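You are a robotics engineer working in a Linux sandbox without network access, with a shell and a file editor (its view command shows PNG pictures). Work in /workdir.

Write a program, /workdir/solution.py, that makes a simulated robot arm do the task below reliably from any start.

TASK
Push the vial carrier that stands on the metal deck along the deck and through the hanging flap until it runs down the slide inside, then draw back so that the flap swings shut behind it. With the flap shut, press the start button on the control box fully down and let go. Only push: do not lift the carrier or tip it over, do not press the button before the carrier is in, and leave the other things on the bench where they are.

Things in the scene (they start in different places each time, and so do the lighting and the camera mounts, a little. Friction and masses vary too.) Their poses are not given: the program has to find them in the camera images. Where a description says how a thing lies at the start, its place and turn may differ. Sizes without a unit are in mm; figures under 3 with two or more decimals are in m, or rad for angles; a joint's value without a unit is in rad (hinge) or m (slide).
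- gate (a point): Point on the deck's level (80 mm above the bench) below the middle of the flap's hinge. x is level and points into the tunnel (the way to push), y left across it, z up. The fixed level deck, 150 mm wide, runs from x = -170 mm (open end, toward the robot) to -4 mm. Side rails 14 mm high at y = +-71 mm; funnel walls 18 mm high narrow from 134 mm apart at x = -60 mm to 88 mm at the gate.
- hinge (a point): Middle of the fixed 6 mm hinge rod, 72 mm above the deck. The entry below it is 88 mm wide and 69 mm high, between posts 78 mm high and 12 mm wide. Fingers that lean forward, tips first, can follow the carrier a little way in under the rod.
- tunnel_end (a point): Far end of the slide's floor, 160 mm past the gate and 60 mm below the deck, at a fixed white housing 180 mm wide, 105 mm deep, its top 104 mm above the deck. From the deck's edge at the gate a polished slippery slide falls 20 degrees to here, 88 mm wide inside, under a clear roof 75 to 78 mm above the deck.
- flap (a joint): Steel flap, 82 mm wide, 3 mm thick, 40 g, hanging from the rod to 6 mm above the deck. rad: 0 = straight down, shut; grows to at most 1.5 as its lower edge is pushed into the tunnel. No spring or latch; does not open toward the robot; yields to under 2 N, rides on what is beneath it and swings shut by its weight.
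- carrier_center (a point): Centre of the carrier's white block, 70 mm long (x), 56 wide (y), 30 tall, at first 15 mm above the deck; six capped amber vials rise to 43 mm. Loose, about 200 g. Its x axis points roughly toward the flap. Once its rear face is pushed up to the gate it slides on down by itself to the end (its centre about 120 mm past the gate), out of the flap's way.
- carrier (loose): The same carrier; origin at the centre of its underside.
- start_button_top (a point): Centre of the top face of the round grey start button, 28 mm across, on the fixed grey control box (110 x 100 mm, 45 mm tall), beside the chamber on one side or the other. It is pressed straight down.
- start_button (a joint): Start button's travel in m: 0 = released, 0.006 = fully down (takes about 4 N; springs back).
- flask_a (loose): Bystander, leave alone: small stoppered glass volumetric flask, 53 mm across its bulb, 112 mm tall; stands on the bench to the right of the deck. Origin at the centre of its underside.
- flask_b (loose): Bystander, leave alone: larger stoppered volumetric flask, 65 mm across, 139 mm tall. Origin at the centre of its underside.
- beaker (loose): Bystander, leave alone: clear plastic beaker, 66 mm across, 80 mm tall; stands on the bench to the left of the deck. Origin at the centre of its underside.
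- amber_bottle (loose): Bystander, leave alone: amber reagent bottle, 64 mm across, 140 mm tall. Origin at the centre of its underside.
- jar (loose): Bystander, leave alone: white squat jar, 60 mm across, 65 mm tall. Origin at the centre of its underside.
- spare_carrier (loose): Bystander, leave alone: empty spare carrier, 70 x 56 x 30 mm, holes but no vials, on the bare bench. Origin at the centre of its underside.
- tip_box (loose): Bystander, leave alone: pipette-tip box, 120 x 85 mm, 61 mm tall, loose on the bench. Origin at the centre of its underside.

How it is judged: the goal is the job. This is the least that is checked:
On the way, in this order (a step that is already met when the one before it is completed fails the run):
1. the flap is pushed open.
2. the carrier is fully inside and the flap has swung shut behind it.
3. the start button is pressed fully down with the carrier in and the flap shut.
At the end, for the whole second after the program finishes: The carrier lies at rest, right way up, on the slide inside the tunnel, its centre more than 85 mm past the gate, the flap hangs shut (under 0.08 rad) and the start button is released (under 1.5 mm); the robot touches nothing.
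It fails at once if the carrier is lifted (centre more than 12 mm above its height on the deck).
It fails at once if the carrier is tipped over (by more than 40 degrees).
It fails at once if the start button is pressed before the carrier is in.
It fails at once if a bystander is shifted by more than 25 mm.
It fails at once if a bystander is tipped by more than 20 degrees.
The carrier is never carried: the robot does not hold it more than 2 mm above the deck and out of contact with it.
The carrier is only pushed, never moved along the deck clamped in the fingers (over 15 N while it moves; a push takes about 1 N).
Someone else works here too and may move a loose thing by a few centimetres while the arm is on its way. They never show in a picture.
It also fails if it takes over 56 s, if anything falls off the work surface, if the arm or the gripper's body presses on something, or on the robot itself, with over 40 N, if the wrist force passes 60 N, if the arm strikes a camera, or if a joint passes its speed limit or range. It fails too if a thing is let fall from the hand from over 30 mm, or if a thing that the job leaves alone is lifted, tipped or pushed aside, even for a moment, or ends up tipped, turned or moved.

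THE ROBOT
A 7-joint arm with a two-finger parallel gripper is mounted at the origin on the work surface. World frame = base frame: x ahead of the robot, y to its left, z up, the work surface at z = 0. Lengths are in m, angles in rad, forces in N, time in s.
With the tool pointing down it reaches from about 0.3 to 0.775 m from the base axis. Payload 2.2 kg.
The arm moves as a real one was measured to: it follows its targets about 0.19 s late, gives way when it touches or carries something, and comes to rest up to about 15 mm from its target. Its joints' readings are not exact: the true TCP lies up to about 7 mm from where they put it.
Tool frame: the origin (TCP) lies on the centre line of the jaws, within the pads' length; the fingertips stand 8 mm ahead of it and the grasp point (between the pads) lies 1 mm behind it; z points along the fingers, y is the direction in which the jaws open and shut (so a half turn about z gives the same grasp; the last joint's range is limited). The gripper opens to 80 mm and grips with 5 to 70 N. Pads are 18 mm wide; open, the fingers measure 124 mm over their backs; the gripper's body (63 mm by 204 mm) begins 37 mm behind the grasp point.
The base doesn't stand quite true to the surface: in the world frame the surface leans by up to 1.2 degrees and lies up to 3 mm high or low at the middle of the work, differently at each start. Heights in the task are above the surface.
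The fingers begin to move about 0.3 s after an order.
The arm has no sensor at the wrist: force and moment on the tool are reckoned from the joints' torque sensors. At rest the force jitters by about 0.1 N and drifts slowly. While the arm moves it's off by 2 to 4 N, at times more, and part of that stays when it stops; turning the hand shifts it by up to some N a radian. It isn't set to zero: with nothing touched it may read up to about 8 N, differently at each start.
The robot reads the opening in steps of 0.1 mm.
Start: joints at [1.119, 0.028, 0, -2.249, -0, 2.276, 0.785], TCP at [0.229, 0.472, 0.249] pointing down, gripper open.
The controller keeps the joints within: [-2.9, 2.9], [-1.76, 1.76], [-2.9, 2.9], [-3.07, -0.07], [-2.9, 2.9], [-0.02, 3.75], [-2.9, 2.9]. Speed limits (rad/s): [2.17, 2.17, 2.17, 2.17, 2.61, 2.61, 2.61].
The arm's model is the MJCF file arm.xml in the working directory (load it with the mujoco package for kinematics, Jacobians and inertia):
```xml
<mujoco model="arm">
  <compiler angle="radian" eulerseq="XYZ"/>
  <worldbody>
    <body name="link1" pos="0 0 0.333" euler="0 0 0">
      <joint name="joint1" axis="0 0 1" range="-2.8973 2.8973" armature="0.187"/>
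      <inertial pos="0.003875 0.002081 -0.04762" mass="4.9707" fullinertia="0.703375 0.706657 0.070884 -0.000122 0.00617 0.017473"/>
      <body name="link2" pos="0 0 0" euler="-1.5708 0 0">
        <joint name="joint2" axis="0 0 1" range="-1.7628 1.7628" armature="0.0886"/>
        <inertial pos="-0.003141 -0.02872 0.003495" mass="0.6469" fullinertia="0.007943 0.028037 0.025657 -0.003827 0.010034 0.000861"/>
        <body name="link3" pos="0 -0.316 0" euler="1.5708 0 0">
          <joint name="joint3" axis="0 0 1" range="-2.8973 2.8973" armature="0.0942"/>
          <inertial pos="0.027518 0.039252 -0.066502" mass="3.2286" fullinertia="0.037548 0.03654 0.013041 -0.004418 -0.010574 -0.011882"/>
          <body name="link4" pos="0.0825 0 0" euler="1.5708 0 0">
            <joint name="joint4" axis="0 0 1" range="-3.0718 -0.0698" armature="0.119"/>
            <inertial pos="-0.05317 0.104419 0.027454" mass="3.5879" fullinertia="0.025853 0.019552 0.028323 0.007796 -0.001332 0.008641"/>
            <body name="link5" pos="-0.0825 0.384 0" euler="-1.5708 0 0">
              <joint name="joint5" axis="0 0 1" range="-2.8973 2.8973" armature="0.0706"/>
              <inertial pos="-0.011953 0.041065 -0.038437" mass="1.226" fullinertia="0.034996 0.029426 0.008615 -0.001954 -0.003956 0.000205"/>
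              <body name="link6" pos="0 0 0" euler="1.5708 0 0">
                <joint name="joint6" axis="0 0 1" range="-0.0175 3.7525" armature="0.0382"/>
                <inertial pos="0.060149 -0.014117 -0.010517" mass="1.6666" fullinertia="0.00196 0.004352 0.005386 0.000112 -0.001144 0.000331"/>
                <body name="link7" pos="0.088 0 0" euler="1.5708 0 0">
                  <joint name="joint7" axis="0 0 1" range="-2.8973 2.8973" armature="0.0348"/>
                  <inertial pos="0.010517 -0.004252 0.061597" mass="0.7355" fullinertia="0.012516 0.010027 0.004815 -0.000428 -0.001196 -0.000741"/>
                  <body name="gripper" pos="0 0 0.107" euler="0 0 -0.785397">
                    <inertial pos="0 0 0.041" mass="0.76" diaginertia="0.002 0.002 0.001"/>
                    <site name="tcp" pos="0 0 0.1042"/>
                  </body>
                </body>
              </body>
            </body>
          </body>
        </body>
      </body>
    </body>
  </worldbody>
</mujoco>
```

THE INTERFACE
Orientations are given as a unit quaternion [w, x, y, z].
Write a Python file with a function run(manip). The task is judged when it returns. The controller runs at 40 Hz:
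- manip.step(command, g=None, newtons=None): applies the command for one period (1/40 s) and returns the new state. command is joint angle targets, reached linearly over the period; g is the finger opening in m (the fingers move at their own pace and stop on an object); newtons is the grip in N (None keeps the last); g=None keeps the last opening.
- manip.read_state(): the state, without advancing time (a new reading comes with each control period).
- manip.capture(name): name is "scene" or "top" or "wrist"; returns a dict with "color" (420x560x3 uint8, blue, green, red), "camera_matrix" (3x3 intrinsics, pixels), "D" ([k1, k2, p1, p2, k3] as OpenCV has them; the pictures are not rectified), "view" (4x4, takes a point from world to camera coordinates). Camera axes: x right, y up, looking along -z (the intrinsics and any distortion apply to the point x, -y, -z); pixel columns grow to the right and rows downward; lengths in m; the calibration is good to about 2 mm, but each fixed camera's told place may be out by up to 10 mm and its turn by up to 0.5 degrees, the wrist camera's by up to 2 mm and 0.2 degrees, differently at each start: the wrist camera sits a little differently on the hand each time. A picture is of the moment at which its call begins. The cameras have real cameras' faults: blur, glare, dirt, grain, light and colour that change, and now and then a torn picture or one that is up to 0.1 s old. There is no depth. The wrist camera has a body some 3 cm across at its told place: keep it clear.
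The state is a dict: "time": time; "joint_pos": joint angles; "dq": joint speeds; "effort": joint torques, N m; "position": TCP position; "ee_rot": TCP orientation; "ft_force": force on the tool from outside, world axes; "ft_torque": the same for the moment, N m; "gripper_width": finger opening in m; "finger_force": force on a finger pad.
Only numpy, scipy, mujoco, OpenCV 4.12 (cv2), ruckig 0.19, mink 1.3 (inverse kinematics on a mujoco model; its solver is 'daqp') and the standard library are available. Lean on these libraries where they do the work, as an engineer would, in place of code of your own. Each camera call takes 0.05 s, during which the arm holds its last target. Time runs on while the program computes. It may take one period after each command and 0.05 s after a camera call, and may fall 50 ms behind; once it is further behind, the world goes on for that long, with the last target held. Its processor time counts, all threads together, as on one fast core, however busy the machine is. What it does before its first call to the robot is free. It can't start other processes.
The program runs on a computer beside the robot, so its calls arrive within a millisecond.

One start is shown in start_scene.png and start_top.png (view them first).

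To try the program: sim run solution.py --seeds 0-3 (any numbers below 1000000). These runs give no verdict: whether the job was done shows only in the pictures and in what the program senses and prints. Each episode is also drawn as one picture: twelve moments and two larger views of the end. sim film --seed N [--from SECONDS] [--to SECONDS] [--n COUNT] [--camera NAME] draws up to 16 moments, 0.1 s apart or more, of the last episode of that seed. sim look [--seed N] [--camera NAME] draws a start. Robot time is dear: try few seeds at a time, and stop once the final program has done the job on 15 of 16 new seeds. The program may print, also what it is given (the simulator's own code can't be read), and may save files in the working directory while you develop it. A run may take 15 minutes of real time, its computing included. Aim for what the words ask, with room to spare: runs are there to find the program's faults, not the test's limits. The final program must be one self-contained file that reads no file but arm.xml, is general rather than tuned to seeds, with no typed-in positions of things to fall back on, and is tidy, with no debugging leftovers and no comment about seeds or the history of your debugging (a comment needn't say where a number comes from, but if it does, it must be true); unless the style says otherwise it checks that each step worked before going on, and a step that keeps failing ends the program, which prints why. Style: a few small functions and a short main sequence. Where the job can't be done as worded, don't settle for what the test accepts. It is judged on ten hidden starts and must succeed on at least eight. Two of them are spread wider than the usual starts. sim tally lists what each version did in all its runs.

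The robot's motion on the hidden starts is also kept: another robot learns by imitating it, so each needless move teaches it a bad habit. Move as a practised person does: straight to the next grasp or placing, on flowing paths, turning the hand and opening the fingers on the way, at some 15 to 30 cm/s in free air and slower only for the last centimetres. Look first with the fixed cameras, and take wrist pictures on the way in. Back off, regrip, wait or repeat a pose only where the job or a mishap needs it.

View /workdir/start_scene.png

View /workdir/start_top.png

```bash
cd /workdir; ls -la; sim --help; sim run --help; sim look --help; sim film --help; nproc
```

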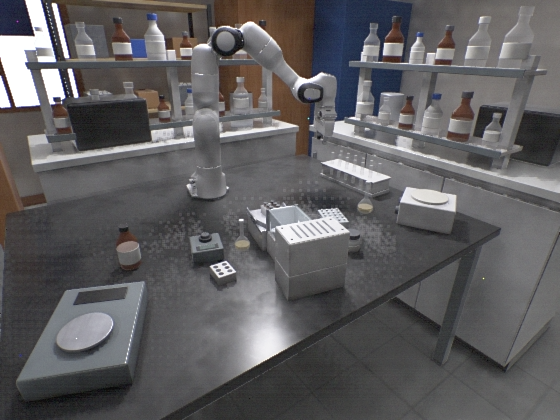

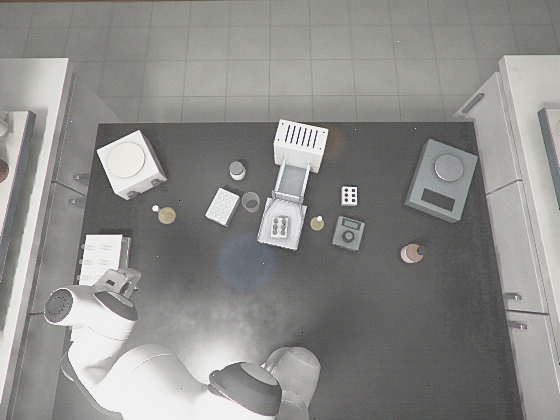

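```text
total 756
drwxr-xr-x  3 agent agent   4096 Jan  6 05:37 .
drwxr-xr-x 23 root  root    4096 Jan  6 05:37 ..
-rw-r--r--  1 agent agent   2543 Jan  1  1970 arm.xml
drwxr-xr-x  2 agent agent   4096 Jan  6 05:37 pics
-rw-r--r--  1 agent agent 356615 Jan  1  1970 start_scene.png
-rw-r--r--  1 agent agent 393600 Jan  1  1970 start_top.png
usage: sim [-h] {run,look,film,tally} ...

positional arguments:
  {run,look,film,tally}

options:
  -h, --help            show this help message and exit
usage: sim run [-h] [--seeds SEEDS] [--film] program

positional arguments:
  program

options:
  -h, --help     show this help message and exit
  --seeds SEEDS
  --film
usage: sim look [-h] [--seed SEED] [--camera CAMERA]

options:
  -h, --help       show this help message and exit
  --seed SEED
  --camera CAMERA
usage: sim film [-h] [--seed SEED] [--from START] [--to STOP] [--n N]
                [--camera CAMERA]

options:
  -h, --help       show this help message and exit
  --seed SEED
  --from START
  --to STOP
  --n N
  --camera CAMERA
4
```

```bash
cd /workdir; ls -la . pics; sim tally; for s in 0 1; do sim look --seed $s; done; sim look --seed 0 --camera wrist; sim look --seed 0 --camera top; ls pics; which python python3; python3 -c "import matplotlib, PIL"
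```

```text
.:
total 756
drwxr-xr-x  3 agent agent   4096 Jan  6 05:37 .
drwxr-xr-x 23 root  root    4096 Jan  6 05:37 ..
-rw-r--r--  1 agent agent   2543 Jan  1  1970 arm.xml
drwxr-xr-x  2 agent agent   4096 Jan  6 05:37 pics
-rw-r--r--  1 agent agent 356615 Jan  1  1970 start_scene.png
-rw-r--r--  1 agent agent 393600 Jan  1  1970 start_top.png

pics:
total 8
drwxr-xr-x 2 agent agent 4096 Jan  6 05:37 .
drwxr-xr-x 3 agent agent 4096 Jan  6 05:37 ..
no runs yet
picture: /workdir/pics/look_1.png
picture: /workdir/pics/look_2.png
picture: /workdir/pics/look_3.png
picture: /workdir/pics/look_4.png
look_1.png
look_2.png
look_3.png
look_4.png
/bin/python
/bin/python3
Traceback (most recent call last):
  File "<string>", line 1, in <module>
    import matplotlib, PIL
ModuleNotFoundError: No module named 'matplotlib'
```

View /workdir/pics/look_1.png

View /workdir/pics/look_3.png

View /workdir/pics/look_4.png

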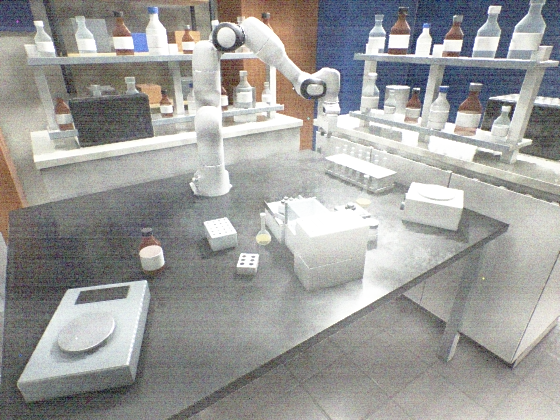

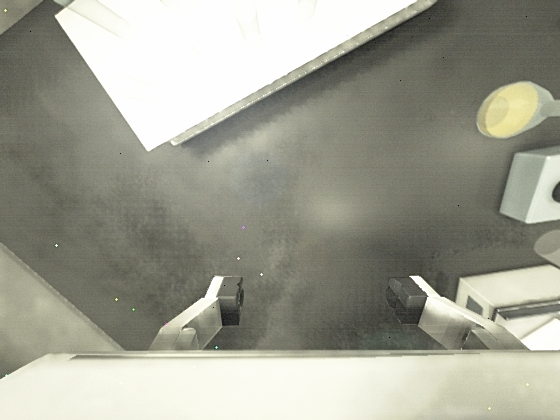

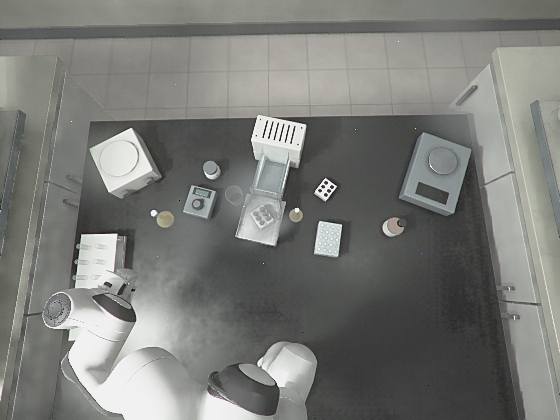

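```bash
cd /workdir; mkdir -p dev data; for s in $(seq 1 24); do p=$(sim look --seed $s --camera top | awk '{print $2}'); mv $p data/looktop_$s.png; done
cat > dev/grab.py <<'E'
import numpy as np, pickle, os
def run(manip):
    d={n:manip.capture(n) for n in ("top","scene","wrist")}
    d['state']=manip.read_state()
    np.set_printoptions(precision=4,suppress=True)
    for n in ("top","scene","wrist"):
        print(n,d[n]['camera_matrix'],d[n]['D'],np.linalg.inv(d[n]['view']))
    print(d['state'])
    pickle.dump(d,open('grab0.pkl','wb'))
E
sim run dev/grab.py --seeds 0; ls . dev
python - <<'E'
import cv2,numpy as np
ims=[cv2.resize(cv2.imread(f'data/looktop_{s}.png')[95:285,160:410],None,fx=1.6,fy=1.6,interpolation=cv2.INTER_CUBIC) for s in range(1,25)]
for k in range(2):
  cv2.imwrite(f'pics/m{k}.png',np.vstack([np.hstack(ims[k*12+i*4:k*12+i*4+4]) for i in range(3)]))
E
```

View /workdir/pics/m0.png

View /workdir/pics/m1.png

```text
seed 0: ran (1.45 s)
  peaks (forces smoothed over 0.04 s; joint_speed as a share of its limit): {'wrist_N': 0.03, 'joint_speed': 0.0}
  printed:
    top [[320.4075   0.     281.2413]
     [  0.     320.4513 205.6675]
     [  0.       0.       1.    ]] [-0.033   0.0374  0.0003 -0.0001 -0.013 ] [[-0.0268  0.9737 -0.2264  0.2904]
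     [-0.9995 -0.0292 -0.0073 -0.012 ]
     [-0.0137  0.2261  0.974   1.2283]
     [ 0.      0.      0.      1.    ]]
    scene [[343.7175   0.     281.565 ]
     [  0.     343.1925 212.7812]
     [  0.       0.       1.    ]] [-0.0536  0.0599  0.0004  0.0013 -0.0205] [[ 0.5768 -0.3629  0.7318  1.396 ]
     [ 0.8168  0.2418 -0.5239 -0.6038]
     [ 0.0132  0.8999  0.4359  0.6283]
     [ 0.      0.      0.      1.    ]]
    wrist [[204.2639   0.     276.926 ]
     [  0.     203.8764 211.9287]
     [  0.       0.       1.    ]] [0. 0. 0. 0. 0.] [[ 0.8988  0.4086  0.1587  0.2445]
     [-0.4383  0.8373  0.3268  0.5511]
     [ 0.0007 -0.3633  0.9317  0.3309]
     [ 0.      0.      0.      1.    ]]
    {'time': 0.15, 'joint_pos': array([ 1.1189,  0.0308,  0.0001, -2.2492, -0.    ,  2.2761,  0.7854]), 'dq': array([-0.0016,  0.0005, -0.001 , -0.0001, -0.    , -0.0014, -0.0015]), 'effort': array([  0.6761, -32.0139,   0.7395,  21.4933,   0.7392,   1.6975,
            -0.1453]), 'position': array([0.229 , 0.4719, 0.2473]), 'ee_rot': array([ 0.001 ,  0.8475,  0.5308, -0.0017]), 'ft_force': array([ 2.8034,  3.1493, -5.111 ]), 'ft_torque': array([ 0.3846, -0.6765, -0.2073]), 'finger_force': 0.0, 'gripper_width': 0.080496}
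1 run
.:
arm.xml
data
dev
grab0.pkl
pics
start_scene.png
start_top.png

dev:
grab.py
```

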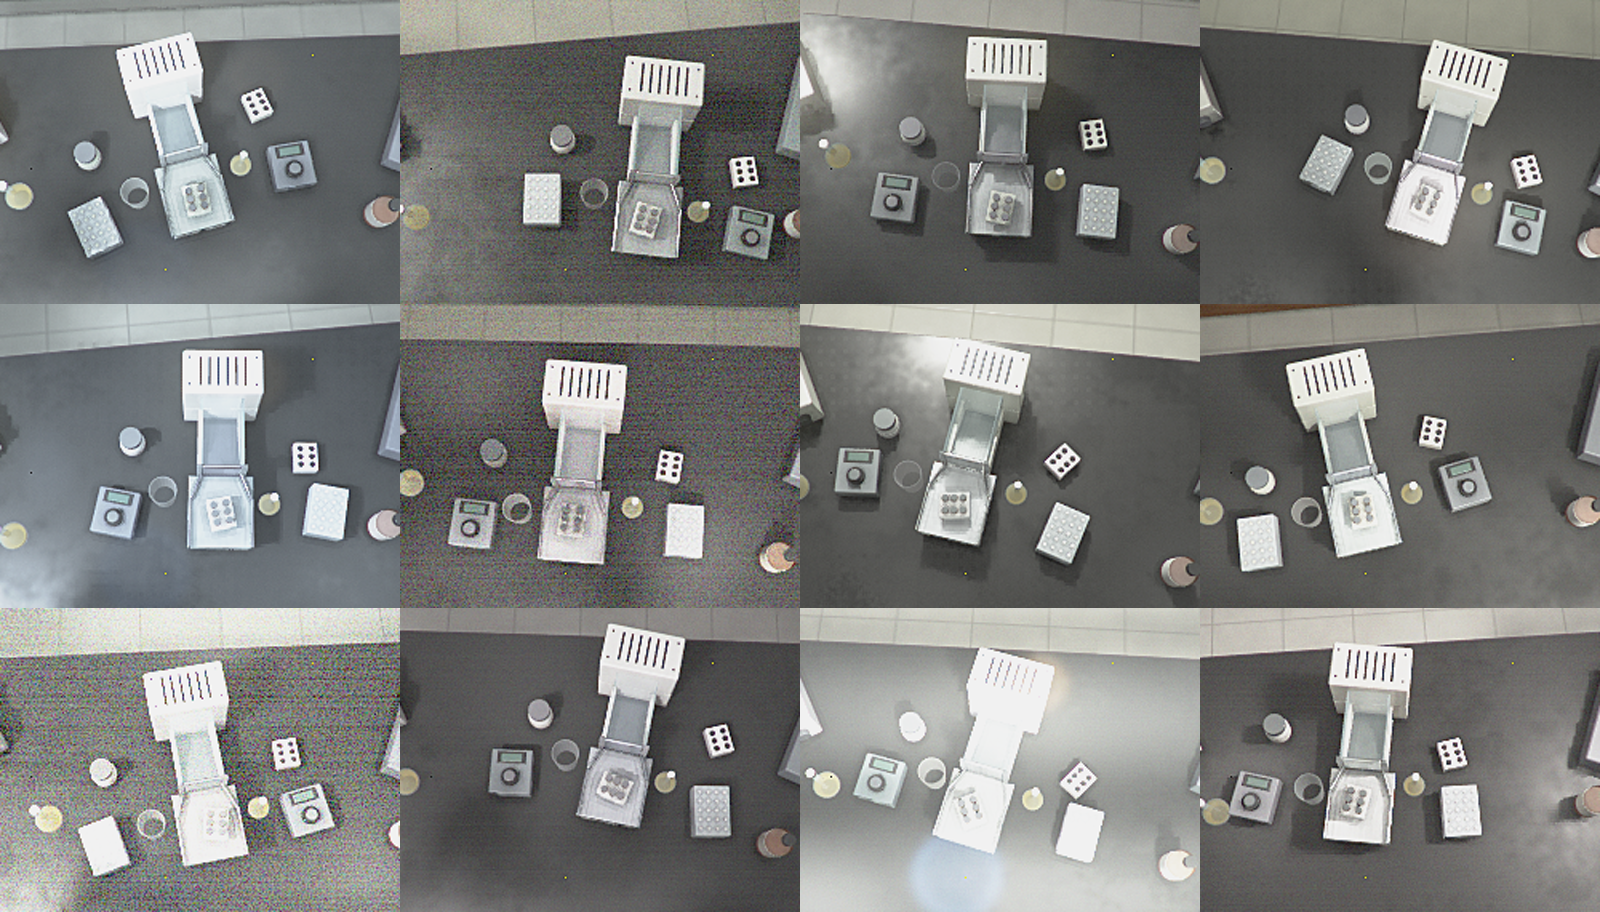

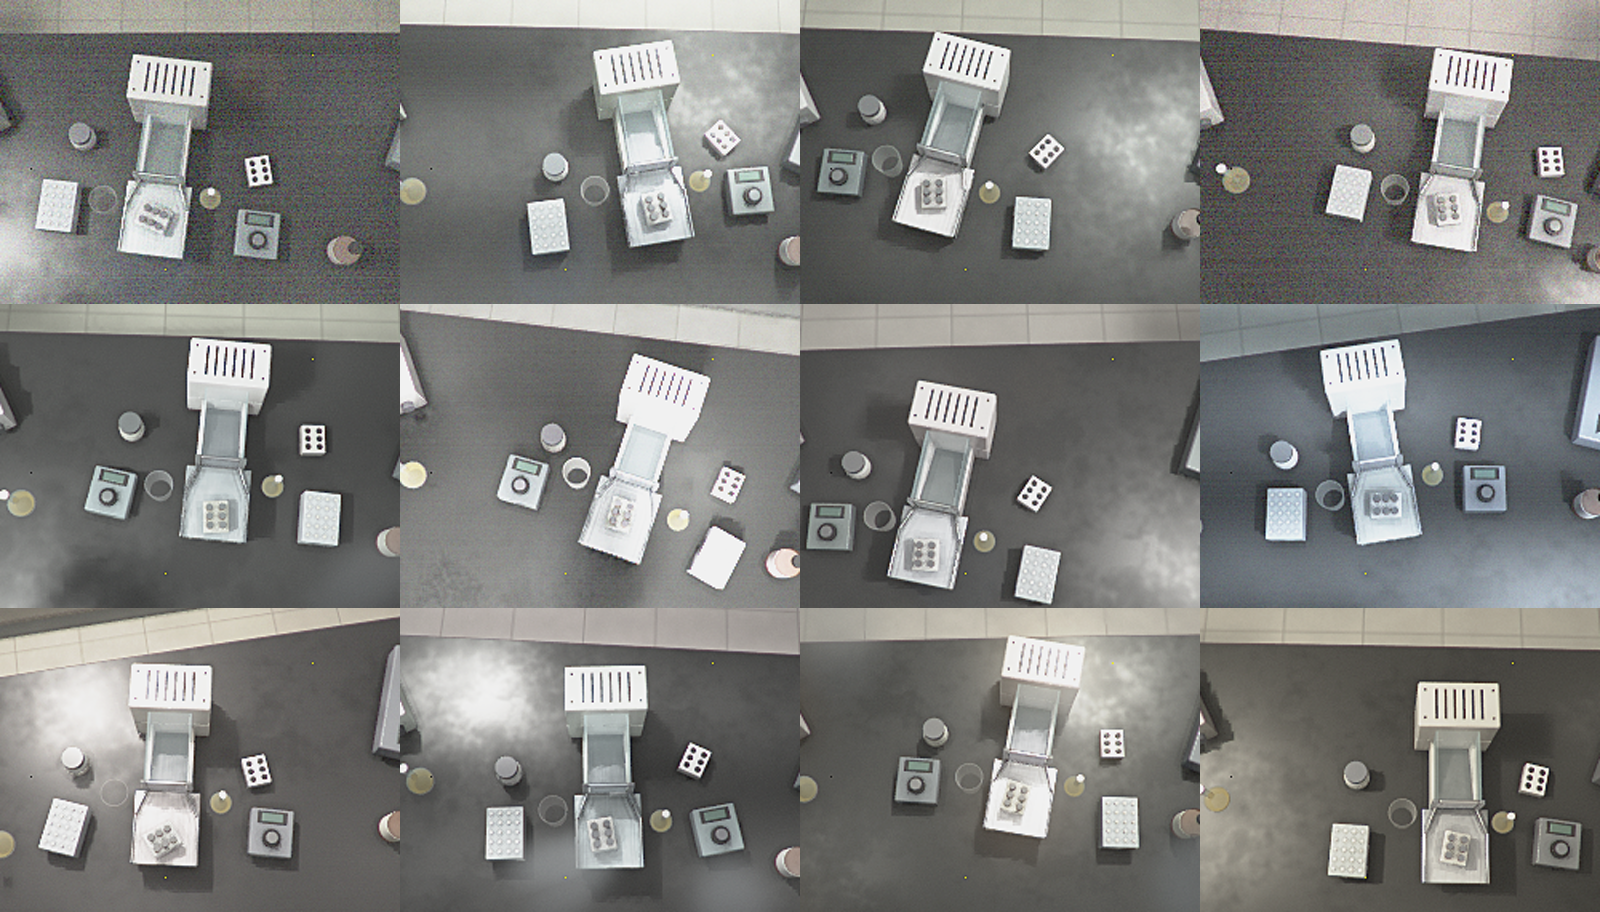

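```bash
cd /workdir; python - <<'E'
import cv2,numpy as np
c={7:(155,200),10:(215,178),13:(155,215),20:(185,200),21:(162,232),17:(216,212),1:(198,197),24:(255,240)}
ims=[]
for s,(x,y) in c.items():
  x=int(160+x/1.6);y=int(95+y/1.6)
  ims.append(cv2.resize(cv2.imread(f'data/looktop_{s}.png')[y-45:y+35,x-35:x+35],None,fx=5.5,fy=5.5,interpolation=cv2.INTER_CUBIC))
cv2.imwrite('pics/m0.png',np.vstack([np.hstack(ims[:4]),np.hstack(ims[4:])]))
E
```

View /workdir/pics/m0.png

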